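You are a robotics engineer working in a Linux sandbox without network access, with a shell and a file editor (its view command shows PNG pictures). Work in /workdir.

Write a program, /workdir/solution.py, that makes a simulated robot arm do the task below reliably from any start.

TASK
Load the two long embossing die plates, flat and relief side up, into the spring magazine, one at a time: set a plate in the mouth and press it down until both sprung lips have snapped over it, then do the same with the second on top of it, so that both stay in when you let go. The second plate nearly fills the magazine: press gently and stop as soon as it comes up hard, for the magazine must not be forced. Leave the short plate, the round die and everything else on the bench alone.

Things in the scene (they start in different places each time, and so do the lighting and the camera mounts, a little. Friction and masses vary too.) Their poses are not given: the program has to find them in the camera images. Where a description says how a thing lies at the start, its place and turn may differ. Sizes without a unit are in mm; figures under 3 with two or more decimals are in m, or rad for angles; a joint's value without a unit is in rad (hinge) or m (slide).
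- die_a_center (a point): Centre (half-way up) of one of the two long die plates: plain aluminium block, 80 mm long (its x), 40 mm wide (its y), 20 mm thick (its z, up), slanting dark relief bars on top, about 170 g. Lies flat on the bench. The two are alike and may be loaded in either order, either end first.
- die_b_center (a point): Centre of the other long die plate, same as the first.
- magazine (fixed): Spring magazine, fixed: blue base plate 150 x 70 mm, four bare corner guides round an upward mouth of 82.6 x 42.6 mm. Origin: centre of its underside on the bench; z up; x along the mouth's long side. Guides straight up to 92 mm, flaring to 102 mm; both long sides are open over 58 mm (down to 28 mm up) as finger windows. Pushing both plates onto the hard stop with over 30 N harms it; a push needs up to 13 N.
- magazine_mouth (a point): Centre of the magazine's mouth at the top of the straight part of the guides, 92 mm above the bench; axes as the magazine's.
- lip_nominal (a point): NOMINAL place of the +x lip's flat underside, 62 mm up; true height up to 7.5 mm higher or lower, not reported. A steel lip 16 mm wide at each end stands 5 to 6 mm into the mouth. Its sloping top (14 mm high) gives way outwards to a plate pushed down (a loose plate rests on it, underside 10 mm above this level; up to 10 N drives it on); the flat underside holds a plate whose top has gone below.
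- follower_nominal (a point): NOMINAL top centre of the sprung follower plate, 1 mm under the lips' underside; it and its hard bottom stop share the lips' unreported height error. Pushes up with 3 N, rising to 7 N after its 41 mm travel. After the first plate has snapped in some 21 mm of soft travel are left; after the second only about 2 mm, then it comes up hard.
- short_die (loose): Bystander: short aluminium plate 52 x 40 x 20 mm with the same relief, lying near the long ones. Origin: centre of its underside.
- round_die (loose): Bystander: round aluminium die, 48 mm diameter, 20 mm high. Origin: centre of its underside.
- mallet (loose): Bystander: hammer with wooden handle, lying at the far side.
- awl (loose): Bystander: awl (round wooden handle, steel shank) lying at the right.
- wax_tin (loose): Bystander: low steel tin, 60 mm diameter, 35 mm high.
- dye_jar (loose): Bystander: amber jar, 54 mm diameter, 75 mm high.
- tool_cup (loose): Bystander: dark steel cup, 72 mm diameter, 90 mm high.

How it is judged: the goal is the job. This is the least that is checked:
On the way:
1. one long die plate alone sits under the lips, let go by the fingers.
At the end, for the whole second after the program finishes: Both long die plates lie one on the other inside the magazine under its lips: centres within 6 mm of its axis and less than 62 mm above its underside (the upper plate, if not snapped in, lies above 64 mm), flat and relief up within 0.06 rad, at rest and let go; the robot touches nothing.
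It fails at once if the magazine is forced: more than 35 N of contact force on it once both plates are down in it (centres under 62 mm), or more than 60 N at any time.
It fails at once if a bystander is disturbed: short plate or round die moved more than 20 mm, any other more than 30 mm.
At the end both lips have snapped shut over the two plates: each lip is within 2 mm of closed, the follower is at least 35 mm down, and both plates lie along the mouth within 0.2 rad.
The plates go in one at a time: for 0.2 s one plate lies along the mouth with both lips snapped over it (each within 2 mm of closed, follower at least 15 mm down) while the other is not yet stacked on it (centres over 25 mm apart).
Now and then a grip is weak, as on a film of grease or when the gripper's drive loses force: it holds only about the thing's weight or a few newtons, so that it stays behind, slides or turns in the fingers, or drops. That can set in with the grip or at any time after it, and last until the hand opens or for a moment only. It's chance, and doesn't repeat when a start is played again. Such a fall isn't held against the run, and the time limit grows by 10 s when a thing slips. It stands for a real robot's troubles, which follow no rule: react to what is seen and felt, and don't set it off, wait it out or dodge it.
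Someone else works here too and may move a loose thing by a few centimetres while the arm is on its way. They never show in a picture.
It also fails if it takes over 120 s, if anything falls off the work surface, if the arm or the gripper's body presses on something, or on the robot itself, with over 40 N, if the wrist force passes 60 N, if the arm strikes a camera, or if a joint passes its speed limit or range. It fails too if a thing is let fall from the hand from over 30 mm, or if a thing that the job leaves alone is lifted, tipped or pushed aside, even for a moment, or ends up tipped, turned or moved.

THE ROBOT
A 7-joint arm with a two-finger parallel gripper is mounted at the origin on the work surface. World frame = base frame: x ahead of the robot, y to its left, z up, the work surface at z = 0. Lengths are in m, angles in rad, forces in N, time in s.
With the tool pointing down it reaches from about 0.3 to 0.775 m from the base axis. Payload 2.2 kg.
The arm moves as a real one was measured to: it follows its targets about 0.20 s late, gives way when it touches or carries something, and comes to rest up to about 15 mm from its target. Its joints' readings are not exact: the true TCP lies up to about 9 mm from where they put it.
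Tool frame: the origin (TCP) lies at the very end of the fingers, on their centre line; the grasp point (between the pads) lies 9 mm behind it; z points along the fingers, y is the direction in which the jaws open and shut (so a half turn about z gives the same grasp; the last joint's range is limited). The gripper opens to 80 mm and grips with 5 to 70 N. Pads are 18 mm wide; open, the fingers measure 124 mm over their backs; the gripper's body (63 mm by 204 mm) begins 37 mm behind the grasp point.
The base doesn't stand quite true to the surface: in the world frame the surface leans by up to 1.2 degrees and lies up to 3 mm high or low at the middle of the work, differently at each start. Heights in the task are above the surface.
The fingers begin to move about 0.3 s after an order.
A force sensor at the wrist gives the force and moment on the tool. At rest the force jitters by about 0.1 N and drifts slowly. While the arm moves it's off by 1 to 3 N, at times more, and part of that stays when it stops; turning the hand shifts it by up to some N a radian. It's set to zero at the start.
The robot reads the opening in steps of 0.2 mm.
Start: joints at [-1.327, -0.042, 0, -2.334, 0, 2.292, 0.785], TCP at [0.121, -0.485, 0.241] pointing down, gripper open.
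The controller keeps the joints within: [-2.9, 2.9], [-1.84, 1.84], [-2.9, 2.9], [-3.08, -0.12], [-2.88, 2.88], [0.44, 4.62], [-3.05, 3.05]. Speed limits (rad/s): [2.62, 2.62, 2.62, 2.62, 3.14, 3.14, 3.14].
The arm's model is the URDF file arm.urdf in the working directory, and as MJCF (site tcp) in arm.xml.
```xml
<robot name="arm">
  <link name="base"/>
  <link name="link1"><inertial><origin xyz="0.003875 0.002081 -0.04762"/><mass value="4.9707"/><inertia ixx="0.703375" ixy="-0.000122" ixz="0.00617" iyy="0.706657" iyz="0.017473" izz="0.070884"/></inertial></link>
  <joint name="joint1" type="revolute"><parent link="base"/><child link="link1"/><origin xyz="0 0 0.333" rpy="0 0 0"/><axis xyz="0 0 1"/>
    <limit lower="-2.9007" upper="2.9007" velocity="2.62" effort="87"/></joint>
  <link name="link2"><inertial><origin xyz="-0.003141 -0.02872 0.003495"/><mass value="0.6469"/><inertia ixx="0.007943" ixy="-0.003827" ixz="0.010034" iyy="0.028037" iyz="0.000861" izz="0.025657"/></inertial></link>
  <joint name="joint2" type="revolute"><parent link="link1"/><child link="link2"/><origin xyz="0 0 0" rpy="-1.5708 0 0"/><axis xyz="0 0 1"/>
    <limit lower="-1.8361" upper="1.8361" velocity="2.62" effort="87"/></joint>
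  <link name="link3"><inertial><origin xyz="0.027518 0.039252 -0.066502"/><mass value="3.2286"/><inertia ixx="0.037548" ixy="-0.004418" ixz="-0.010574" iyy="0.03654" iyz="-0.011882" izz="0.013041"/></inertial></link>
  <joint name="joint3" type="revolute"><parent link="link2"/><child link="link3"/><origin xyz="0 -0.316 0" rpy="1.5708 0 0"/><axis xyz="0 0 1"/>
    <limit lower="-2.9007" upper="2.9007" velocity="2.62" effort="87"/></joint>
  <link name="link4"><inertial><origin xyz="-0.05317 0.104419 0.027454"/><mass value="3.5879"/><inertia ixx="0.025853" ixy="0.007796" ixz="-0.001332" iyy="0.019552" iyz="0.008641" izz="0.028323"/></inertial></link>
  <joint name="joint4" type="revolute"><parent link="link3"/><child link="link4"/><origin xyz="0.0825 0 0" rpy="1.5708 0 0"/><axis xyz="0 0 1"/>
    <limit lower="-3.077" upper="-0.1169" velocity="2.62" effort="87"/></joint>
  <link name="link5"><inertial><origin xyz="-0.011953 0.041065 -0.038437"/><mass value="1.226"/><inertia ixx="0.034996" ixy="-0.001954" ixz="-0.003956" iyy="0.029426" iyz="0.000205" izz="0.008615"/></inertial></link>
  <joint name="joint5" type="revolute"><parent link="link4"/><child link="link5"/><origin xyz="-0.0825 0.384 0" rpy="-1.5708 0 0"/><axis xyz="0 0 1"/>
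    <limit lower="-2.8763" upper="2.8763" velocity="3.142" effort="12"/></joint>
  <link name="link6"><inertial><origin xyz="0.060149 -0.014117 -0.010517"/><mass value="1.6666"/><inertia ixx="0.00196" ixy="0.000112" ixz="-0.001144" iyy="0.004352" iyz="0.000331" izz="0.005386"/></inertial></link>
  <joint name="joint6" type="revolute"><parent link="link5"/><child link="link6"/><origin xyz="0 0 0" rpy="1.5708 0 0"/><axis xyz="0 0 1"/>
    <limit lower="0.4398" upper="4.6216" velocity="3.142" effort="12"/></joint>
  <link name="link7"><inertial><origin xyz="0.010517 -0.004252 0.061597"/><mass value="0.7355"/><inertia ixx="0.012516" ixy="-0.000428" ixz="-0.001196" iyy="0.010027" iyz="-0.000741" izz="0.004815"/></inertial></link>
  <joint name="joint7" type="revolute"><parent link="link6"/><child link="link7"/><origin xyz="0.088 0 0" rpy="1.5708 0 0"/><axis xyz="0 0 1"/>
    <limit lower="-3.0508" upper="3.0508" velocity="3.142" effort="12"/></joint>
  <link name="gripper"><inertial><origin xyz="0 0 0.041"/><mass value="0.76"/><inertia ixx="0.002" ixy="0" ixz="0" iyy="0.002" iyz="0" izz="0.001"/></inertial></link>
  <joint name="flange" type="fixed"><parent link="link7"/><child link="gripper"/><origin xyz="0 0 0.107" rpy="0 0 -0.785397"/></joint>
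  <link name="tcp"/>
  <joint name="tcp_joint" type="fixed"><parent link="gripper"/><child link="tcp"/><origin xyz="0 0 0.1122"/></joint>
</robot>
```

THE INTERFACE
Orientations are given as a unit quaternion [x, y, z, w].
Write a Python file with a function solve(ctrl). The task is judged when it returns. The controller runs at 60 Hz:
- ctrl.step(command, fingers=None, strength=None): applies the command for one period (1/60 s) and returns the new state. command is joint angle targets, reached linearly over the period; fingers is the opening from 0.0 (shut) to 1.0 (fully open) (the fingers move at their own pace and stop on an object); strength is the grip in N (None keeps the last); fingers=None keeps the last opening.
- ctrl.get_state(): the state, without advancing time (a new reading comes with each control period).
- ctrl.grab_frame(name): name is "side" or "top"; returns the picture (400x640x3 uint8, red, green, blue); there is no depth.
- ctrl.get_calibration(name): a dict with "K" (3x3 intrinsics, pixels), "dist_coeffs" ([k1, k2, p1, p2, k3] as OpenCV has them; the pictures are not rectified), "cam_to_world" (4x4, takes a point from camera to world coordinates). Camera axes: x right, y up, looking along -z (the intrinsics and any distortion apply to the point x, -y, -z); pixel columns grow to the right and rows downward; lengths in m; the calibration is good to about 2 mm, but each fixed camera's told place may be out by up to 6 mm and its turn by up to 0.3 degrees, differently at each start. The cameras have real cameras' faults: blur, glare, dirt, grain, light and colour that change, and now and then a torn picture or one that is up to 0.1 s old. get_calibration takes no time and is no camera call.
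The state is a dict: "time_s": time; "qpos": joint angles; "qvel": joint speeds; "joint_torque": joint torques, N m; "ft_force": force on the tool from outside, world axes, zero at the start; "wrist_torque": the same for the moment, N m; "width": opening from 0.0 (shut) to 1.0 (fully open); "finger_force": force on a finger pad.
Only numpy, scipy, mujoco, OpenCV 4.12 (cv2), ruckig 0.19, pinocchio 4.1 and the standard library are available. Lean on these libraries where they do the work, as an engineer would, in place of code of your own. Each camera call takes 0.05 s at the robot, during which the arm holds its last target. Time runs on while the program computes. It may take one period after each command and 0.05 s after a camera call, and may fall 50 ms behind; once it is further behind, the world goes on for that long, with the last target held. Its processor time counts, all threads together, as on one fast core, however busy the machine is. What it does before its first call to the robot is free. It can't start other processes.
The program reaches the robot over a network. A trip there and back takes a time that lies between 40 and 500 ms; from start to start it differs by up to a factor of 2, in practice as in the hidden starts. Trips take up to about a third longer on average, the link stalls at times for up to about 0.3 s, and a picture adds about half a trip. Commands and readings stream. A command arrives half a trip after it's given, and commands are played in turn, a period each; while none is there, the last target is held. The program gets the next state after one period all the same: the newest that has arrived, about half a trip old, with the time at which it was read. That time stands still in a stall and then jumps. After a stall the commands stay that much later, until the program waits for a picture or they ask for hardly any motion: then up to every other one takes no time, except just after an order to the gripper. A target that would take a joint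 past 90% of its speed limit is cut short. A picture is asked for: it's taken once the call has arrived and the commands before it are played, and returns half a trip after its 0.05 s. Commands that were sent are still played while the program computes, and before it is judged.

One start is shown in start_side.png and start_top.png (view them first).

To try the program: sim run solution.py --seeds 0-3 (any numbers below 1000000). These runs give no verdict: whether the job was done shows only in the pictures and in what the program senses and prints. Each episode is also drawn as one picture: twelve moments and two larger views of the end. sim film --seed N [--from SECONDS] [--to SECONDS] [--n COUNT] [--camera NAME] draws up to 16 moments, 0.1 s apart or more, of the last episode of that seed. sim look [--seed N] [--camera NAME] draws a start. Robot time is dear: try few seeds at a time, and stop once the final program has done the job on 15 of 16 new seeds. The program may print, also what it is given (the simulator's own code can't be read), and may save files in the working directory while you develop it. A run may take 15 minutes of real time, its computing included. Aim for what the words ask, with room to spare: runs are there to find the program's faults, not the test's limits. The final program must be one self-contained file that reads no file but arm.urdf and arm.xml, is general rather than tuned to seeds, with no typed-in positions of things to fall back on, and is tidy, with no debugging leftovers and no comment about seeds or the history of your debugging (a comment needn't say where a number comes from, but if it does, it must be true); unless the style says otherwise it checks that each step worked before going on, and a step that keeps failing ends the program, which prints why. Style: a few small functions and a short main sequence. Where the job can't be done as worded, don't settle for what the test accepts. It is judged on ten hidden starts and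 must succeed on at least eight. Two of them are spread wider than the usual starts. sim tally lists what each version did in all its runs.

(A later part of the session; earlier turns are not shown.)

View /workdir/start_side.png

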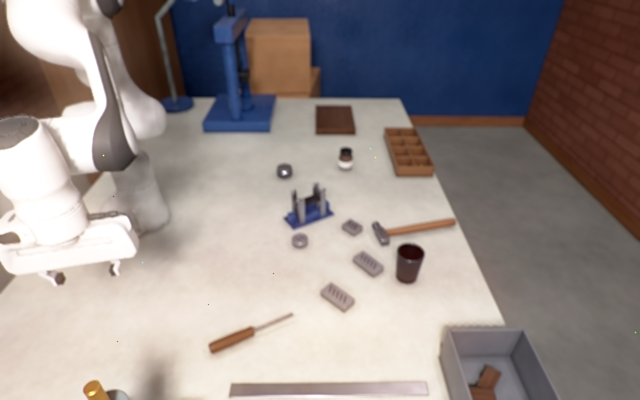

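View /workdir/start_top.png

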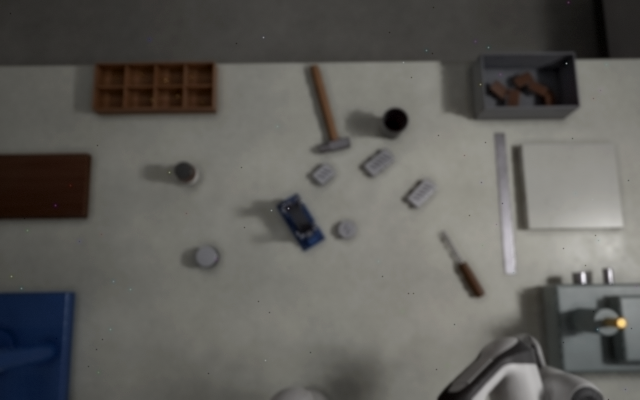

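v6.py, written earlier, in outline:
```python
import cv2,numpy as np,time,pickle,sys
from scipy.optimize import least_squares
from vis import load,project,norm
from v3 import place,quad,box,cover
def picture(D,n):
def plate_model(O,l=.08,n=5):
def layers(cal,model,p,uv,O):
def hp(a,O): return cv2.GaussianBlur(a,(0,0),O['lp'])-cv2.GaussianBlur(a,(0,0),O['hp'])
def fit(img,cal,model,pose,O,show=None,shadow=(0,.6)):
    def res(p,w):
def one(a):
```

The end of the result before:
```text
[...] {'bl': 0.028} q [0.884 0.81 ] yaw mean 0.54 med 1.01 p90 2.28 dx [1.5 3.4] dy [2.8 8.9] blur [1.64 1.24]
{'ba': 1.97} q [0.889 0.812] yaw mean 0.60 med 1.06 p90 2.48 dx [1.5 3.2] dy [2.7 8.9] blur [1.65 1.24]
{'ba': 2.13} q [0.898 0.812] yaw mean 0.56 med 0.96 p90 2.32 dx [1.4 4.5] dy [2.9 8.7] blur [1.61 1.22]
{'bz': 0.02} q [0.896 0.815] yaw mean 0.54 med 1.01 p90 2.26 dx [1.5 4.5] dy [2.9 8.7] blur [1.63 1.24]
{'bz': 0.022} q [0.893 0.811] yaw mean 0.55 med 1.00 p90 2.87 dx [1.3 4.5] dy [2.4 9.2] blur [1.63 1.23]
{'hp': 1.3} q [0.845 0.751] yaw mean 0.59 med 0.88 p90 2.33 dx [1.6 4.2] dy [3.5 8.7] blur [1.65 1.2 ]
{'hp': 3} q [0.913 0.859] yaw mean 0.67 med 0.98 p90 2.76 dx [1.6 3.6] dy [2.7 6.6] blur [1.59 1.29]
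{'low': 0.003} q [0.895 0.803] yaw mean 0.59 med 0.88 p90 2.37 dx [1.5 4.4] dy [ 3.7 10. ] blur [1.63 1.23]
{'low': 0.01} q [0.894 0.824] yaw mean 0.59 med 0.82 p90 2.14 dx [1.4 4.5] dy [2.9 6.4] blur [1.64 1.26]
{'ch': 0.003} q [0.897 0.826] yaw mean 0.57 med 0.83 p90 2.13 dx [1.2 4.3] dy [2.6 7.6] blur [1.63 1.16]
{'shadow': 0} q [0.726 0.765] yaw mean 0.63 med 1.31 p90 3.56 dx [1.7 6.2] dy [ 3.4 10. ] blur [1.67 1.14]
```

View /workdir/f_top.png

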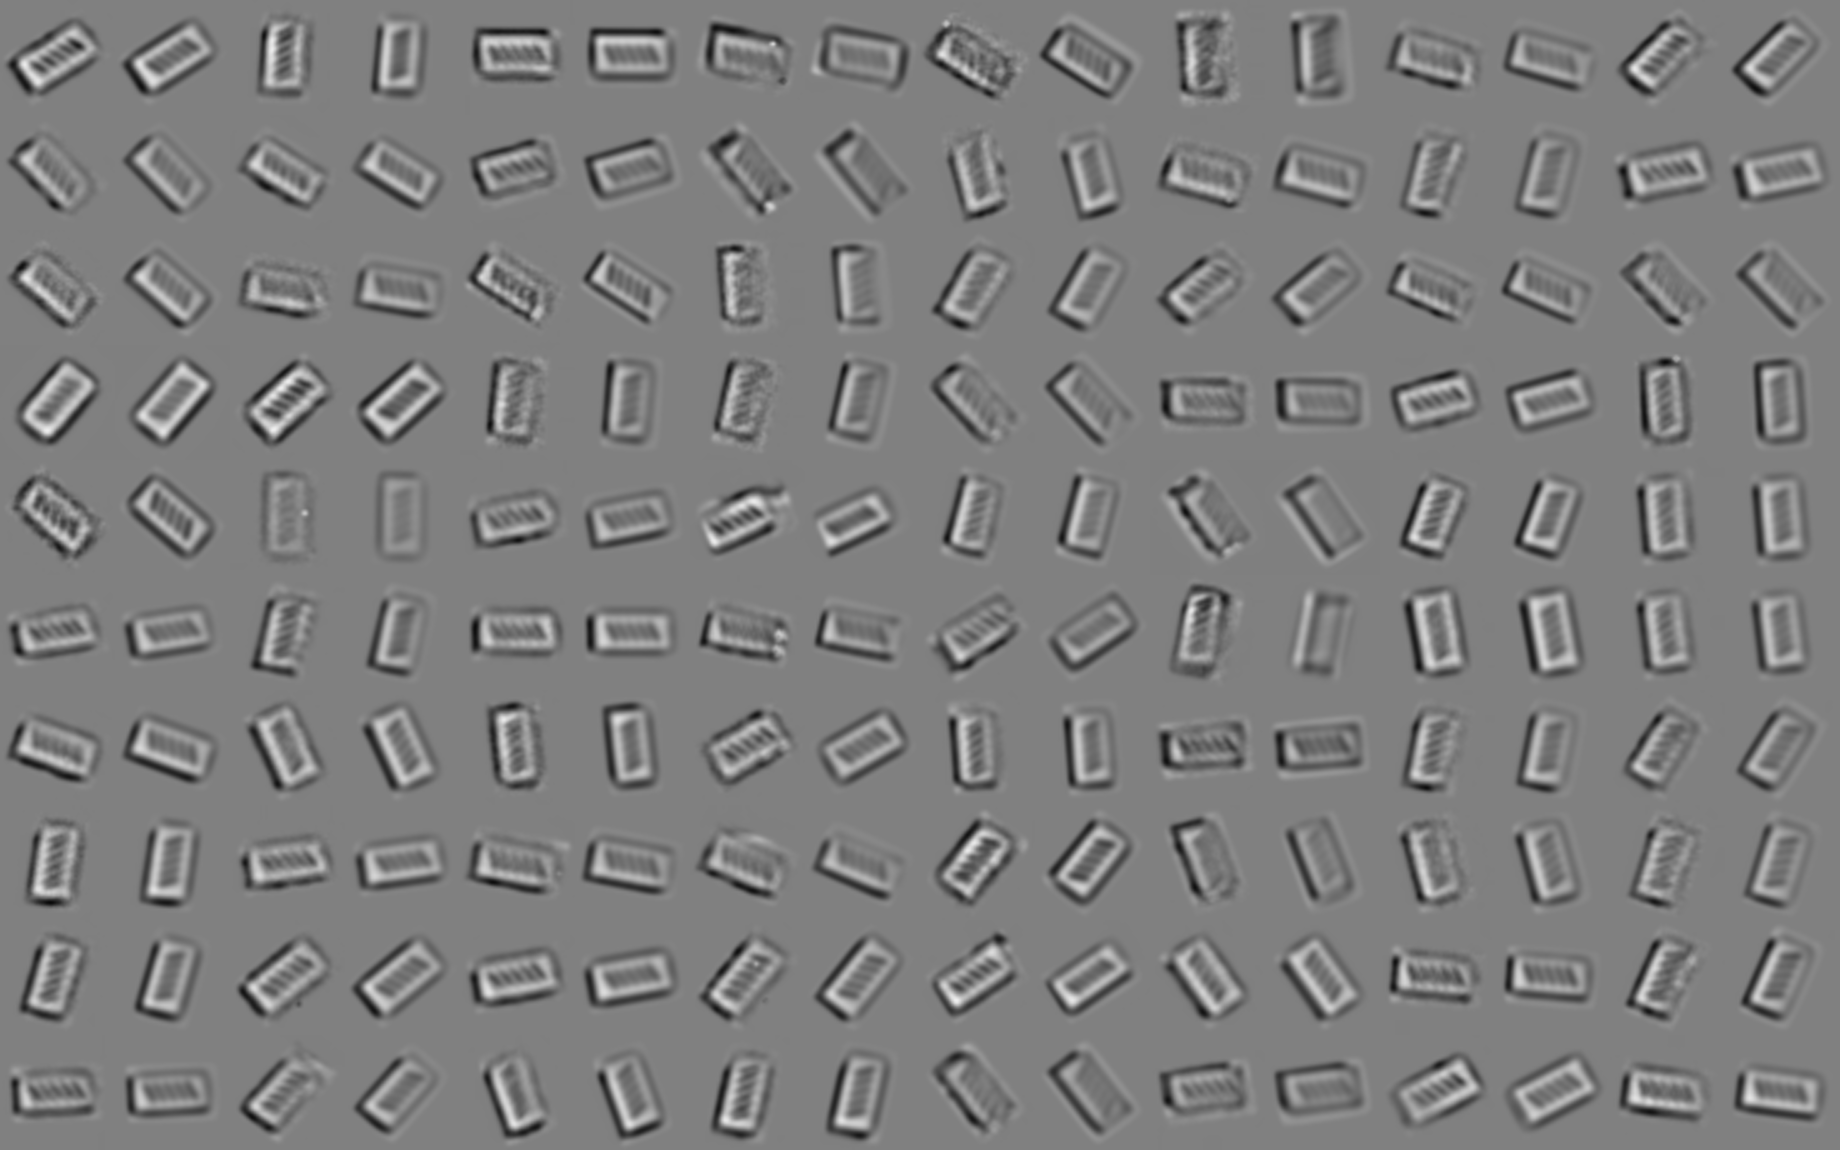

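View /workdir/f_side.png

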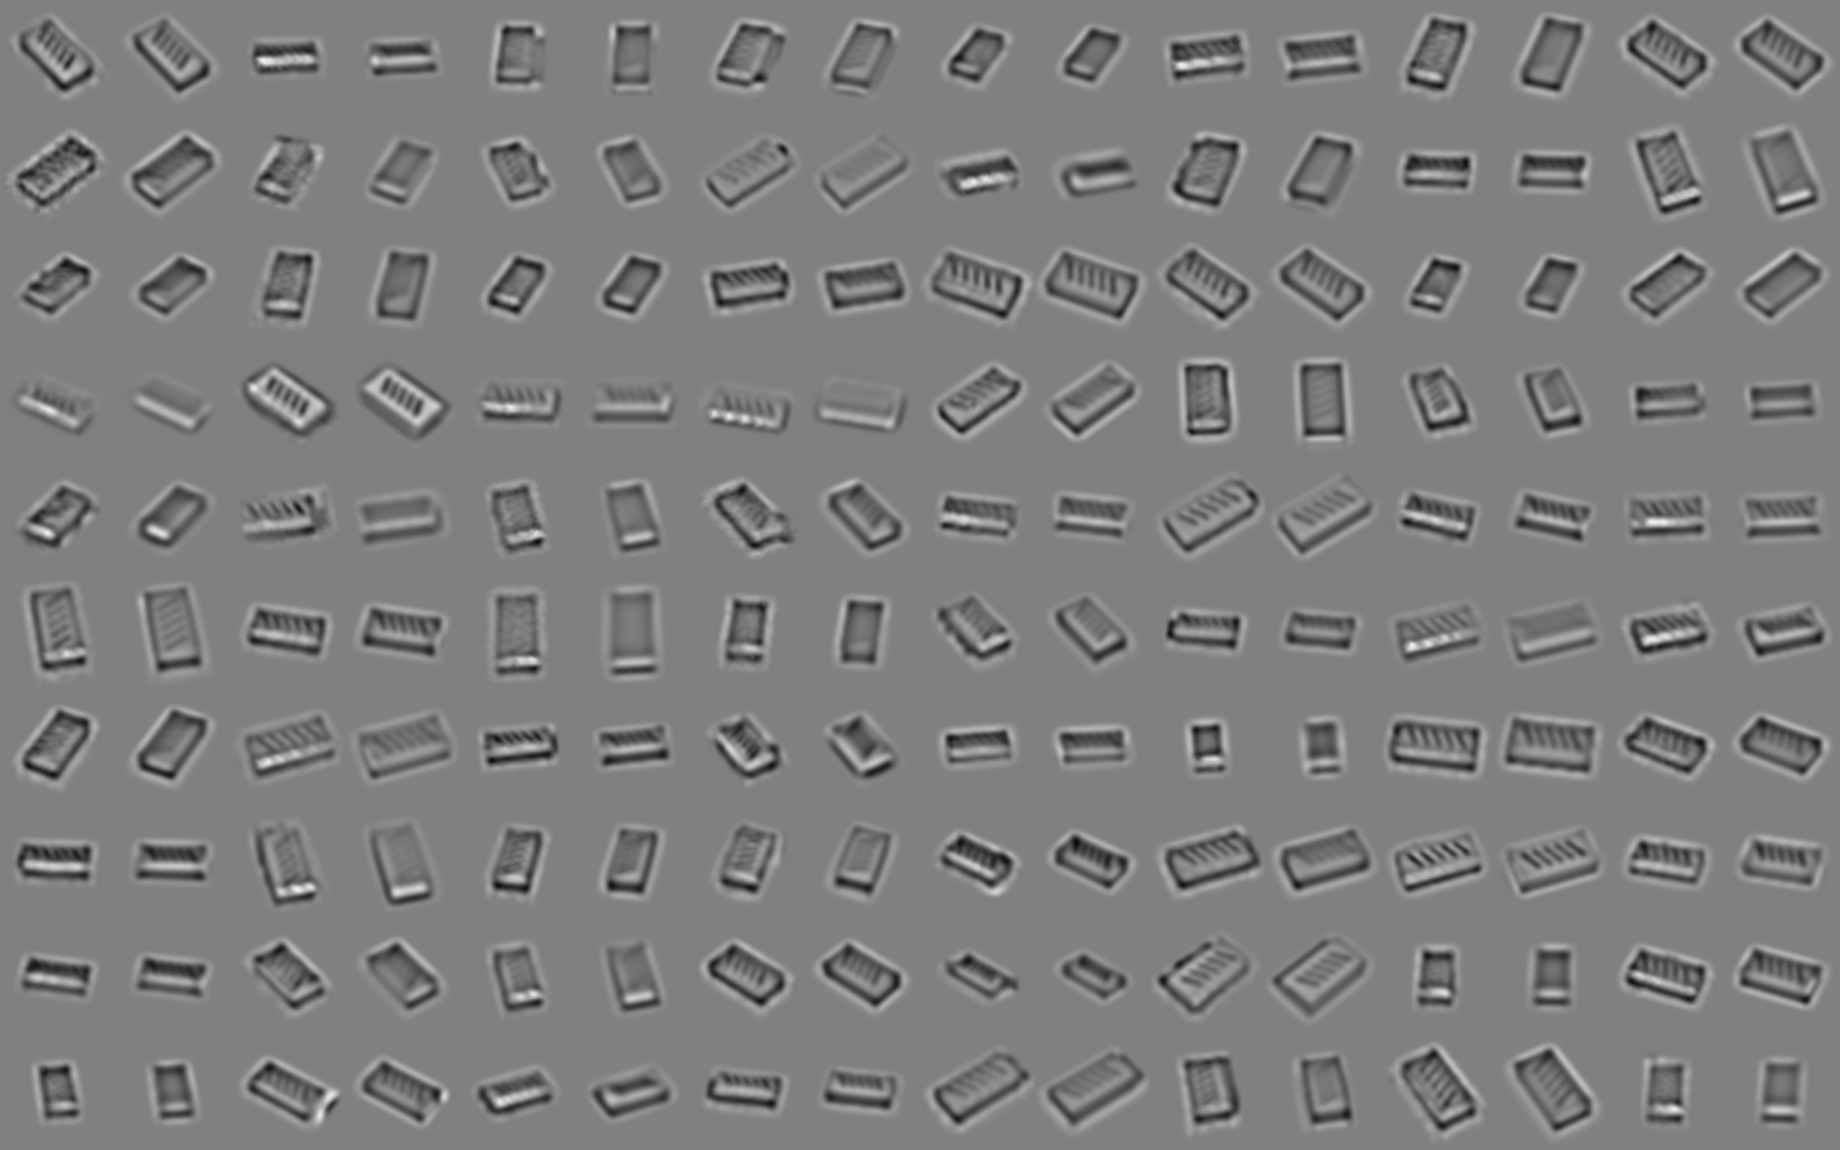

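```bash
cd /workdir; cat > v7.py <<'E'
import v6
from v6 import *
O.update(pitch=.012,bl=.023,ba=2.13,bz=.0205,low=.01,hp=2.5,bands=(.007,.014),split=1,bb=.7,bw=.003,sb=.8,ao=3)
def plate_model(O,l=.08,n=5):
    m=[[box(l,.04,0,.02)]]
    for z in O['bands']:
        m+=[[box(l,.04,z,.02)]]
        if O['split']>1: m+=[[box(l,0,z,.02,0,s*.02) for s in(1,-1)]]
    if O['split']==1: m+=[[box(l,0,0,.02,0,s*.02) for s in(1,-1)]]
    m+=[[quad(l,.04,.02)]]
    if O['ch']: m+=[[quad(l-2*O['ch'],.04-2*O['ch'],.02)]]
    return m+[[quad(O['bl'],O['bw'],O['bz'],(i-(n-1)/2)*O['pitch'],0,O['ba']) for i in range(n)]]
def layers(cal,model,p,uv,O):
    body=place(p,model[0][0]);f=uv.reshape(-1,2)
    cols=[cover(cal,body*[1,1,0],f,O['ao']),cover(cal,body*[1,1,0]+body[:,2:]*[p[4],p[5],0],f,O['sb'])]
    for parts in model:
        m=np.minimum(sum(cover(cal,place(p,x),f,.45) for x in parts),1)
        cols=[c*(1-m) for c in cols]+[m]
    A=cv2.GaussianBlur(np.stack(cols,-1).reshape(*uv.shape[:2],-1),(11,11),abs(p[3])+1e-3)
    A[...,-1]=cv2.GaussianBlur(m.reshape(uv.shape[:2]),(11,11),abs(p[3])*O['bb']+1e-3)
    return A
v6.plate_model=plate_model;v6.layers=layers
if __name__=='__main__':
    from multiprocessing import Pool
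    pool=Pool(4);ev(pool,True)
    for k,vs in dict(pitch=[.0123],bl=[.021,.025],ba=[2.07,2.2],bb=[.5,1],bands=[(.01,),(.005,.01,.015)],split=[0,2],ch=[.003],sb=[.45,1.3],ao=[1.5,5],hp=[1.6,4],pad=[.006,.015],cauchy=[1.5,100],lp=[.8]).items():
        for v in vs: ev(pool,**{k:v})
E
OMP_NUM_THREADS=1 python3 v7.py
```

```text
{} q [0.903 0.863] yaw mean 0.54 med 0.87 p90 2.20 dx [1.1 4.4] dy [1.7 6.6] blur [1.87 1.42]
{'pitch': 0.0123} q [0.9   0.861] yaw mean 0.56 med 0.86 p90 2.44 dx [1.5 4.6] dy [1.7 6.6] blur [1.89 1.44]
{'bl': 0.021} q [0.904 0.864] yaw mean 0.64 med 0.89 p90 2.55 dx [1.2 4.2] dy [1.8 6.6] blur [1.83 1.42]
{'bl': 0.025} q [0.898 0.862] yaw mean 0.51 med 0.80 p90 2.05 dx [1.3 4.8] dy [1.8 6.8] blur [1.87 1.43]
{'ba': 2.07} q [0.901 0.863] yaw mean 0.60 med 0.85 p90 2.61 dx [1.3 4.8] dy [1.8 6.5] blur [1.9  1.43]
{'ba': 2.2} q [0.906 0.863] yaw mean 0.51 med 0.87 p90 2.30 dx [1.5 4.1] dy [1.6 6.5] blur [1.82 1.42]
{'bb': 0.5} q [0.873 0.847] yaw mean 0.66 med 0.83 p90 2.77 dx [1.7 6. ] dy [1.9 6.7] blur [1.77 1.53]
{'bb': 1} q [0.913 0.866] yaw mean 0.72 med 0.97 p90 2.42 dx [1.6 3.6] dy [2.1 6.2] blur [1.6 1.3]
{'bands': (0.01,)} q [0.904 0.845] yaw mean 0.66 med 0.89 p90 2.26 dx [1.4 4.5] dy [2.9 7.5] blur [1.88 1.42]
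{'bands': (0.005, 0.01, 0.015)} q [0.902 0.866] yaw mean 0.58 med 0.86 p90 2.40 dx [1.3 3.7] dy [2.3 7. ] blur [1.88 1.4 ]
{'split': 0} q [0.896 0.87 ] yaw mean 0.62 med 0.70 p90 2.10 dx [1.6 4.1] dy [1.9 7.3] blur [1.87 1.42]
{'split': 2} q [0.898 0.884] yaw mean 0.68 med 0.82 p90 1.95 dx [1.5 4. ] dy [2.7 8.1] blur [1.87 1.48]
{'ch': 0.003} q [0.903 0.864] yaw mean 0.67 med 0.87 p90 2.66 dx [1.4 4. ] dy [1.9 7.3] blur [1.87 1.42]
{'sb': 0.45} q [0.902 0.861] yaw mean 0.61 med 0.88 p90 2.08 dx [1.3 4.6] dy [2.8 7.6] blur [1.88 1.4 ]
{'sb': 1.3} q [0.901 0.857] yaw mean 0.68 med 1.00 p90 2.53 dx [1.9 4.7] dy [2.2 7.7] blur [1.87 1.44]
{'ao': 1.5} q [0.9   0.863] yaw mean 0.55 med 0.82 p90 2.21 dx [1.7 4.9] dy [2.1 6.3] blur [1.88 1.42]
{'ao': 5} q [0.902 0.86 ] yaw mean 0.54 med 0.82 p90 2.39 dx [1.5 4.2] dy [2.  6.7] blur [1.86 1.43]
{'hp': 1.6} q [0.863 0.811] yaw mean 0.48 med 0.86 p90 2.25 dx [1.5 5.8] dy [2.2 7. ] blur [1.85 1.4 ]
{'hp': 4} q [0.925 0.9  ] yaw mean 0.69 med 0.92 p90 2.59 dx [1.7 5. ] dy [2.  6.7] blur [1.87 1.45]
{'pad': 0.006} q [0.903 0.881] yaw mean 0.46 med 0.82 p90 2.22 dx [1.1 3.4] dy [2.4 6. ] blur [1.96 1.43]
{'pad': 0.015} q [0.897 0.851] yaw mean 0.63 med 0.89 p90 2.31 dx [1.3 4.5] dy [2.3 7.1] blur [1.82 1.41]
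{'cauchy': 1.5} q [0.901 0.861] yaw mean 0.56 med 0.87 p90 2.33 dx [1.2 4.3] dy [1.7 6.8] blur [1.86 1.41]
{'cauchy': 100} q [0.907 0.867] yaw mean 0.60 med 0.87 p90 2.50 dx [1.1 4. ] dy [1.5 6.2] blur [1.88 1.45]
{'lp': 0.8} q [0.92  0.887] yaw mean 0.59 med 0.83 p90 2.26 dx [1.4 3.8] dy [1.7 6.4] blur [1.82 1.38]
```

```bash
cd /workdir; cat > v8.py <<'E'
from v7 import *
O.update(bl=.022,ba=2.17,bb=.9,split=2,pad=.008,lp=.6,bz=.0205)
def best(i):
    im,cal=DATA[i];M=plate_model(O);out=[];inf=[]
    for a,b in LAB[i]:
        r=[]
        for n,x in(('top',a),('side',b)):
            st=[x[:3]]+[x[:3]+d for d in([.004,0,0],[-.004,0,0],[0,.005,0],[0,-.005,0])]
            c=[fit(im[n],cal[n],M,s,O) for s in st]+[fit(im[n],cal[n],M,x,O,shadow=s) for s in((.6,.6),(-.6,.6))]
            p=max(c,key=lambda x:x[1]);p=fit(im[n],cal[n],M,p[0],O,shadow=p[0][4:]);r.append(p[0]);inf.append((round(p[1],2),p[0][4:].round(1).tolist(),[round(float(np.hypot(*(k[0]-p[0])[:2])*1e3),1) for k in c]))
        out.append(r)
    return out,inf
if __name__=='__main__':
    from multiprocessing import Pool
    r=Pool(4).map(best,range(40))
    for i,(o,inf) in enumerate(r):
        for k in(0,1):print(i,((o[k][1]-o[k][0])[:3]*[1e3,1e3,57.3]).round(1),*[(float(a),b,c) for a,b,c in inf[2*k:2*k+2]])
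    pickle.dump({i:o for i,(o,_) in enumerate(r)},open('lab.pkl','wb'))
E
OMP_NUM_THREADS=1 python3 v8.py | tr -d ,
```

```text
0 [-2.4 -1.9  0.1] (0.96 [-0.3 0.9] [0.0 0.1 0.0 0.0 0.0 0.0 0.0]) (0.96 [0.1 0.9] [0.0 0.0 0.1 0.1 0.1 0.0 0.2])
0 [-7.9  1.7  3.1] (0.92 [-0.0 0.9] [0.2 0.2 0.1 0.2 8.9 0.3 0.1]) (0.95 [-0.1 0.8] [1.3 0.4 1.4 0.2 4.3 0.0 1.2])
1 [  4.6 -14.   -0.8] (0.93 [1.1 0.5] [0.9 3.4 3.0 6.0 2.9 0.1 0.8]) (0.87 [0.1 0.2] [2.6 6.3 0.3 1.2 3.2 2.6 2.9])
1 [  3.7 -10.9  -1.6] (0.93 [0.9 0.2] [3.0 4.7 2.9 3.4 3.3 0.1 3.0]) (0.8 [-0.2 1.1] [1.5 1.2 1.3 0.5 1.0 1.7 1.4])
2 [ 2.3 -0.8  1. ] (0.91 [0.1 1.1] [0.5 0.8 0.2 0.2 1.4 0.7 0.5]) (0.96 [-0.2 1.4] [0.3 0.4 1.8 1.6 0.2 1.5 0.4])
2 [0.7 2.4 0.7] (0.9 [-0.1 1.0] [0.0 2.3 3.7 0.1 6.8 0.0 0.0]) (0.93 [-0.4 1.3] [0.8 0.5 1.0 0.6 0.7 0.6 0.3])
3 [ 5.8 -2.4  1.3] (0.91 [-0.0 0.2] [0.0 8.0 0.1 1.1 5.4 0.9 0.0]) (0.95 [-0.1 1.0] [0.1 0.3 2.5 0.2 0.5 2.4 0.1])
3 [3.4 0.4 0.3] (0.96 [0.0 0.9] [0.2 0.2 0.3 0.2 0.3 0.2 0.1]) (0.96 [0.0 1.0] [1.0 0.2 0.1 0.1 0.2 0.3 1.1])
4 [ 1.7 -3.1 -0.6] (0.95 [0.0 0.8] [0.1 0.1 0.1 0.1 4.7 0.2 0.0]) (0.93 [-0.2 0.5] [0.2 0.2 0.3 0.1 0.9 0.2 0.1])
4 [ 4.7 -1.2 -2.4] (0.95 [0.3 1.2] [0.1 0.2 0.2 0.0 0.3 0.1 0.1]) (0.67 [-1.3 1.2] [0.2 2.7 5.0 2.3 6.0 2.4 1.1])
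5 [0.3 0.6 0.4] (0.95 [0.6 0.7] [0.1 0.1 6.6 3.4 0.2 0.1 3.2]) (0.82 [-0.0 1.2] [1.8 2.7 0.2 0.5 1.6 2.5 0.2])
5 [ 1.5 -3.7  1.4] (0.84 [0.4 0.4] [0.4 0.7 0.3 9.5 0.2 0.4 9.2]) (0.77 [-0.2 0.9] [0.1 0.2 0.3 2.6 0.2 0.3 0.4])
6 [-0.7  9.7 -1.7] (0.94 [-0.7 1.0] [0.3 0.4 0.2 0.2 0.7 1.1 0.2]) (0.9 [-0.8 0.8] [1.0 0.4 0.9 13.8 1.0 0.7 0.9])
6 [-1.   9.9  0.4] (0.97 [-0.9 0.9] [0.1 0.7 0.0 1.0 0.4 1.0 0.1]) (0.95 [-0.7 1.0] [8.4 3.6 8.5 8.4 5.8 8.4 0.2])
7 [-4.5  5.6  1. ] (0.89 [-0.5 0.9] [0.2 0.3 0.4 0.1 9.5 0.9 0.3]) (0.97 [0.3 1.6] [0.6 0.5 0.7 0.3 0.9 0.5 0.6])
7 [-3.3  0.9  0. ] (0.96 [-0.2 0.8] [0.0 0.1 0.1 0.0 0.1 1.5 0.0]) (0.91 [0.0 0.9] [0.1 0.0 0.2 0.6 0.9 1.0 1.0])
8 [-0.4 -4.9 -0.3] (0.95 [-0.4 1.2] [0.0 0.3 0.1 0.1 4.1 0.2 0.2]) (0.95 [0.2 1.3] [0.1 0.0 0.2 1.6 1.0 0.1 1.7])
8 [-0.2 -1.4  1.4] (0.93 [-0.4 1.0] [0.1 7.2 0.1 0.1 10.3 1.1 0.1]) (0.94 [-0.1 1.1] [0.1 0.1 0.2 0.4 0.5 0.9 1.0])
9 [-10.8  -2.9   1.2] (0.86 [0.2 0.5] [0.4 0.2 0.6 0.2 0.7 0.4 0.8]) (0.96 [-0.0 1.3] [0.3 0.2 0.1 0.4 0.1 0.2 0.1])
9 [-8.8 -1.5 -0.7] (0.92 [0.4 0.7] [2.2 2.3 2.3 0.9 8.5 2.2 2.7]) (0.91 [0.2 1.3] [0.3 0.7 0.3 0.0 0.5 1.3 1.2])
10 [4.3 4.6 1. ] (0.95 [-0.2 0.7] [0.0 0.1 0.1 0.1 0.1 0.1 0.1]) (0.94 [0.2 0.9] [0.1 0.1 0.3 0.0 0.2 0.6 1.6])
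10 [4.  4.9 1. ] (0.95 [-0.4 1.0] [0.1 0.2 0.1 0.1 0.2 0.1 0.0]) (0.96 [0.1 0.9] [0.2 0.1 0.3 0.0 0.3 0.2 1.5])
11 [8.1 0.4 1.9] (0.93 [0.1 0.6] [0.2 0.2 0.5 0.3 0.9 0.2 0.5]) (0.97 [0.0 1.4] [0.2 0.2 2.1 2.4 0.4 0.3 0.3])
11 [ 7.8 -2.4  0.4] (0.91 [0.1 0.6] [0.6 1.2 0.5 1.4 0.3 0.7 1.1]) (0.95 [-0.0 1.1] [0.7 1.0 3.2 3.2 1.1 0.1 0.7])
12 [-3.2  1.5  1.6] (0.97 [1.0 0.5] [0.3 0.3 0.3 0.5 0.3 0.1 0.3]) (0.89 [0.2 1.3] [1.0 5.1 0.5 8.3 2.3 0.9 1.8])
12 [-3.6 -2.4  2. ] (0.95 [0.7 0.2] [0.1 0.1 0.3 0.1 0.2 0.0 0.2]) (0.94 [0.9 0.6] [0.1 0.1 0.1 0.1 0.1 0.0 0.2])
13 [-9.1 -3.2  0.4] (0.93 [0.2 0.5] [0.4 0.5 0.8 0.1 10.3 0.4 1.7]) (0.9 [-0.2 0.0] [0.5 0.6 0.5 3.7 0.5 0.7 0.2])
13 [-9.6 -1.  -0.9] (0.95 [0.2 0.5] [0.0 1.0 0.1 0.1 10.2 0.0 0.7]) (0.88 [0.1 0.7] [10.6 12.7 9.8 15.6 0.2 8.1 10.6])
14 [ -2.1 -12.   -0.8] (0.94 [0.0 0.1] [1.4 0.2 0.3 1.6 1.2 1.5 1.2]) (0.91 [-0.1 1.0] [0.1 0.2 0.1 0.5 2.1 0.1 0.2])
14 [-1.4 -8.3  0.5] (0.95 [0.5 0.7] [1.5 5.9 0.0 2.4 0.7 1.5 2.9]) (0.86 [-0.2 1.1] [1.9 6.8 0.2 1.7 5.3 2.1 1.9])
15 [ 0.8 -8.5 -0.1] (0.96 [0.5 0.4] [0.0 0.1 0.0 0.6 0.1 0.0 0.3]) (0.94 [0.7 0.4] [1.4 0.7 1.0 0.7 1.4 0.4 1.1])
15 [ 0.5 -7.   1.7] (0.94 [0.4 0.4] [0.1 0.6 0.0 3.3 0.2 0.1 0.0]) (0.95 [-1.6 1.8] [1.0 1.5 0.8 1.6 0.8 0.5 0.2])
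16 [5.8 2.9 1.2] (0.9 [0.2 0.2] [0.1 0.3 0.9 0.2 0.9 0.4 0.9]) (0.9 [-0.1 1.2] [0.1 0.6 0.2 0.4 0.5 0.4 0.1])
16 [5.5 3.5 2.2] (0.88 [0.3 0.1] [1.0 0.4 0.9 0.4 5.7 1.1 0.7]) (0.81 [0.3 0.3] [4.3 3.7 3.0 3.9 1.7 1.6 2.9])
17 [ 5.9 -4.7  2.4] (0.94 [-0.4 0.7] [0.1 9.2 0.0 0.0 0.5 0.5 0.0]) (0.89 [-0.1 0.1] [0.8 0.7 0.2 0.1 0.6 0.5 0.1])
17 [ 6.9 -0.8  0.9] (0.85 [-0.3 0.5] [0.4 17.4 0.8 0.6 0.4 0.5 0.6]) (0.82 [0.1 1.3] [0.4 3.0 0.9 0.4 3.7 4.1 2.3])
18 [-1.4  8.8  2. ] (0.96 [0.5 0.8] [0.3 0.3 0.4 0.0 6.8 0.2 1.5]) (0.9 [0.4 0.7] [2.4 2.3 0.4 0.3 2.2 0.0 0.5])
18 [-2.   2.6  0.9] (0.86 [0.3 0.5] [0.7 1.5 9.3 12.7 0.1 1.4 11.5]) (0.8 [-0.1 0.8] [0.1 0.1 0.0 0.1 0.1 0.1 0.1])
19 [-2.1 -4.  -0.1] (0.97 [0.1 0.7] [0.0 0.0 0.1 0.0 0.0 0.0 0.1]) (0.96 [0.0 1.6] [0.0 0.3 0.2 0.2 0.0 0.4 0.3])
19 [-2.9 -7.5  1.2] (0.97 [-0.1 0.7] [0.0 0.1 0.0 0.0 4.5 0.1 0.0]) (0.9 [0.2 0.5] [0.0 0.1 0.0 0.1 0.3 0.1 0.1])
20 [-1.8  6.5  1.9] (0.94 [-0.1 0.8] [0.3 0.5 0.5 0.2 0.7 1.5 0.4]) (0.89 [-0.5 1.0] [0.4 0.6 0.7 1.1 6.8 0.3 0.2])
20 [-1.   2.4  0.5] (0.92 [-0.0 0.7] [0.1 0.0 0.1 0.1 8.8 0.1 0.1]) (0.96 [-0.1 1.3] [0.4 0.2 0.1 0.1 0.2 1.0 0.5])
21 [-11.9  -1.6  -1. ] (0.94 [-0.0 0.5] [0.1 4.4 0.2 0.1 6.2 0.8 0.1]) (0.9 [0.1 1.0] [0.3 0.1 0.2 0.4 0.3 0.2 0.2])
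21 [-11.   -7.8   1. ] (0.91 [-0.0 0.6] [0.3 0.3 0.3 0.0 0.5 0.3 0.3]) (0.92 [0.3 1.4] [0.5 0.9 0.4 0.7 0.2 0.1 0.5])
22 [ 1.   5.5 -0.8] (0.91 [-0.9 0.7] [1.9 1.5 0.2 2.0 0.1 1.7 0.1]) (0.93 [-0.7 0.6] [1.6 1.6 1.2 1.5 1.5 1.6 1.0])
22 [2.3 0.6 2.6] (0.75 [-0.5 0.9] [7.8 7.4 9.3 0.4 12.0 10.2 7.4]) (0.91 [-0.7 0.8] [3.3 2.8 6.0 3.8 9.0 2.7 0.8])
23 [-7.4  6.1  1.4] (0.99 [-0.2 0.6] [0.0 0.1 0.0 0.1 0.1 0.1 0.0]) (0.88 [-0.6 0.9] [0.5 0.2 0.5 0.5 0.4 0.2 0.1])
23 [-7.2  5.1  0.9] (0.98 [-0.1 0.6] [0.0 0.1 0.0 0.1 3.9 0.1 0.0]) (0.91 [0.3 1.3] [0.1 0.3 0.2 0.2 0.0 0.0 0.6])
24 [  5.  -18.2   0.5] (0.97 [-0.2 0.7] [0.1 0.1 0.0 0.1 0.2 0.2 0.1]) (0.96 [-0.1 1.1] [0.0 0.2 0.1 0.1 0.1 2.2 0.0])
24 [  3.4 -17.    1.1] (0.98 [-0.2 0.6] [0.0 0.0 0.0 0.1 0.1 0.2 0.0]) (0.89 [0.1 1.0] [0.0 0.1 0.1 0.3 0.1 0.3 0.3])
25 [ 8.4  7.7 -0.3] (0.97 [0.7 0.6] [0.1 0.2 0.1 0.1 0.2 0.0 0.2]) (0.96 [0.6 0.5] [1.3 3.2 1.0 1.2 9.1 0.3 1.1])
25 [ 7.3 11.4  1.6] (0.89 [0.5 0.3] [0.4 0.0 0.2 0.5 0.3 0.0 0.3]) (0.88 [-0.2 0.8] [0.0 0.9 0.1 0.8 0.7 1.1 0.7])
26 [ 3.  -8.3 -0.5] (0.95 [0.0 0.7] [2.6 2.7 0.1 0.3 0.2 0.0 0.0]) (0.91 [0.3 1.4] [0.5 0.6 0.8 0.3 0.8 0.1 0.3])
26 [ 4.1 -7.5 -0.4] (0.94 [0.0 0.7] [0.6 0.5 0.7 0.3 0.7 0.6 0.7]) (0.88 [-0.3 1.6] [1.0 3.0 2.1 0.8 2.3 0.7 0.1])
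27 [-9.4  0.2  1.3] (0.95 [-0.5 0.8] [0.1 0.2 0.0 0.1 9.9 0.2 0.0]) (0.94 [-0.3 0.8] [2.5 2.3 2.4 1.1 0.9 0.9 0.0])
27 [-8.7  1.8  0.8] (0.95 [-0.4 1.0] [0.9 1.0 0.8 0.0 1.2 1.1 0.7]) (0.98 [0.1 1.1] [0.1 0.1 0.0 0.1 0.1 0.5 1.0])
28 [ 0.9 -2.6  0.2] (0.97 [-0.5 1.0] [0.1 0.2 0.0 0.1 0.4 0.4 0.1]) (0.97 [-0.4 1.1] [1.0 0.7 2.9 1.9 2.9 0.6 0.0])
28 [-0.1  5.  -0.6] (0.96 [-0.3 1.0] [0.1 0.1 0.0 0.0 0.3 1.1 0.0]) (0.88 [-0.3 0.6] [2.7 0.8 2.7 2.7 6.6 1.0 0.1])
29 [-0.7  6.2 -0. ] (0.96 [-0.2 0.9] [0.1 5.1 0.1 0.0 0.3 1.2 0.1]) (0.95 [-0.1 1.1] [1.3 0.2 1.9 1.0 2.3 1.2 0.1])
29 [-0.3  3.6 -0.1] (0.9 [-0.0 0.7] [0.2 0.5 0.1 0.5 0.3 0.2 0.2]) (0.9 [0.0 0.5] [0.9 0.6 1.1 0.4 1.4 0.8 0.7])
30 [7.7 4.6 1.5] (0.93 [0.5 0.6] [0.0 0.1 0.1 0.8 0.0 0.0 0.5]) (0.95 [0.1 1.4] [0.1 0.1 0.0 1.1 0.2 0.6 0.7])
30 [7.4 4.6 0.4] (0.94 [0.5 0.5] [1.9 0.1 4.2 6.0 0.4 0.1 4.3]) (0.95 [0.7 0.7] [0.1 2.0 1.8 1.6 0.6 0.1 2.9])
31 [-13.2  -5.1   2. ] (0.97 [-0.2 0.9] [0.1 0.3 0.2 0.0 6.7 0.2 0.1]) (0.88 [0.1 0.9] [0.0 0.1 0.0 0.3 0.2 0.0 0.4])
31 [-13.2  -7.4   0.7] (0.93 [-0.1 0.8] [0.1 0.1 0.1 0.1 0.5 0.1 0.1]) (0.93 [-0.2 1.2] [0.6 0.1 0.5 0.6 0.2 0.3 0.1])
32 [-0.9  2.5  1.4] (0.96 [-0.1 0.7] [0.1 0.2 0.1 0.1 0.2 0.2 0.1]) (0.97 [-0.1 1.7] [0.7 0.4 1.2 0.9 0.4 1.0 0.0])
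32 [-0.2 -1.4  0.2] (0.97 [-0.2 0.7] [0.0 0.0 0.0 0.0 0.1 0.1 0.0]) (0.96 [-0.2 1.2] [0.1 0.1 0.1 0.2 0.4 0.1 0.1])
33 [-0.9 -2.1  3.2] (0.96 [-0.3 0.6] [0.0 0.1 0.1 0.1 0.1 0.4 0.0]) (0.89 [0.0 0.0] [0.1 0.1 0.7 0.0 0.1 0.8 0.2])
33 [-0.5 -1.  -0.4] (0.96 [-0.3 0.7] [0.0 0.0 0.0 0.0 0.0 0.1 0.0]) (0.98 [-0.2 1.1] [0.1 0.0 0.2 0.1 0.2 0.0 0.1])
34 [ 4.5  0.4 -1.9] (0.9 [-0.1 0.6] [0.2 0.3 0.1 0.1 0.5 0.6 0.3]) (0.94 [0.9 0.6] [0.7 1.7 0.4 0.9 0.7 0.4 0.6])
34 [2.8 1.8 0.1] (0.97 [-0.5 0.6] [0.1 0.5 0.0 0.0 0.1 0.5 0.0]) (0.9 [-0.4 0.7] [0.2 0.2 0.2 0.0 0.7 0.3 0.0])
35 [-4.2 -8.3  0.5] (0.95 [0.1 0.8] [0.1 0.3 0.2 0.1 0.2 0.1 0.3]) (0.91 [0.1 0.2] [0.1 2.3 0.2 0.2 1.2 0.1 0.8])
35 [-4.1 -6.7  0.6] (0.93 [0.1 0.8] [0.1 0.1 0.2 0.1 0.6 0.1 0.1]) (0.95 [-0.1 1.2] [0.0 0.0 0.8 0.7 0.1 0.7 0.7])
36 [-1.  10.  -0.1] (0.96 [0.0 0.8] [0.1 0.2 0.5 0.1 5.6 0.1 0.9]) (0.94 [0.2 1.4] [1.5 1.7 0.4 1.8 1.4 1.9 1.6])
36 [ 0.2  7.4 -0. ] (0.94 [0.1 0.8] [0.0 0.2 0.1 0.1 0.2 0.1 0.0]) (0.85 [0.4 0.9] [2.2 2.5 0.2 1.1 0.5 1.1 0.9])
37 [-7.6 -4.6 -0. ] (0.96 [-0.5 0.7] [0.4 0.6 0.2 0.1 1.7 1.0 0.2]) (0.96 [-0.1 0.6] [0.1 0.2 0.1 0.2 0.2 0.3 0.1])
37 [-4.9 -4.6  1. ] (0.96 [-1.0 0.8] [0.1 0.2 0.1 0.1 11.4 1.1 0.1]) (0.94 [-0.7 0.5] [2.2 1.8 12.4 2.0 12.9 2.0 0.7])
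38 [-8.2  2.6 -0.3] (0.91 [0.3 0.5] [0.1 0.2 0.8 0.1 0.8 0.1 5.1]) (0.95 [0.6 1.0] [1.7 2.3 0.3 2.3 0.9 0.1 0.7])
38 [-7.2  3.3  0.1] (0.95 [0.6 0.8] [0.1 0.0 0.1 4.4 0.5 0.1 4.9]) (0.96 [0.6 1.0] [3.2 4.0 6.1 2.7 2.6 0.1 2.8])
39 [ 6.6 -1.7 -0.7] (0.92 [-1.2 1.4] [0.3 0.3 0.3 0.3 0.3 0.3 0.1]) (0.96 [0.0 1.0] [0.1 0.1 0.2 0.0 0.2 0.1 0.1])
39 [7.5 0.4 3.2] (0.95 [-0.1 0.8] [0.1 5.6 0.1 0.2 4.2 0.3 0.1]) (0.89 [-0.0 0.0] [0.1 3.6 0.8 0.2 0.8 0.0 0.5])
```

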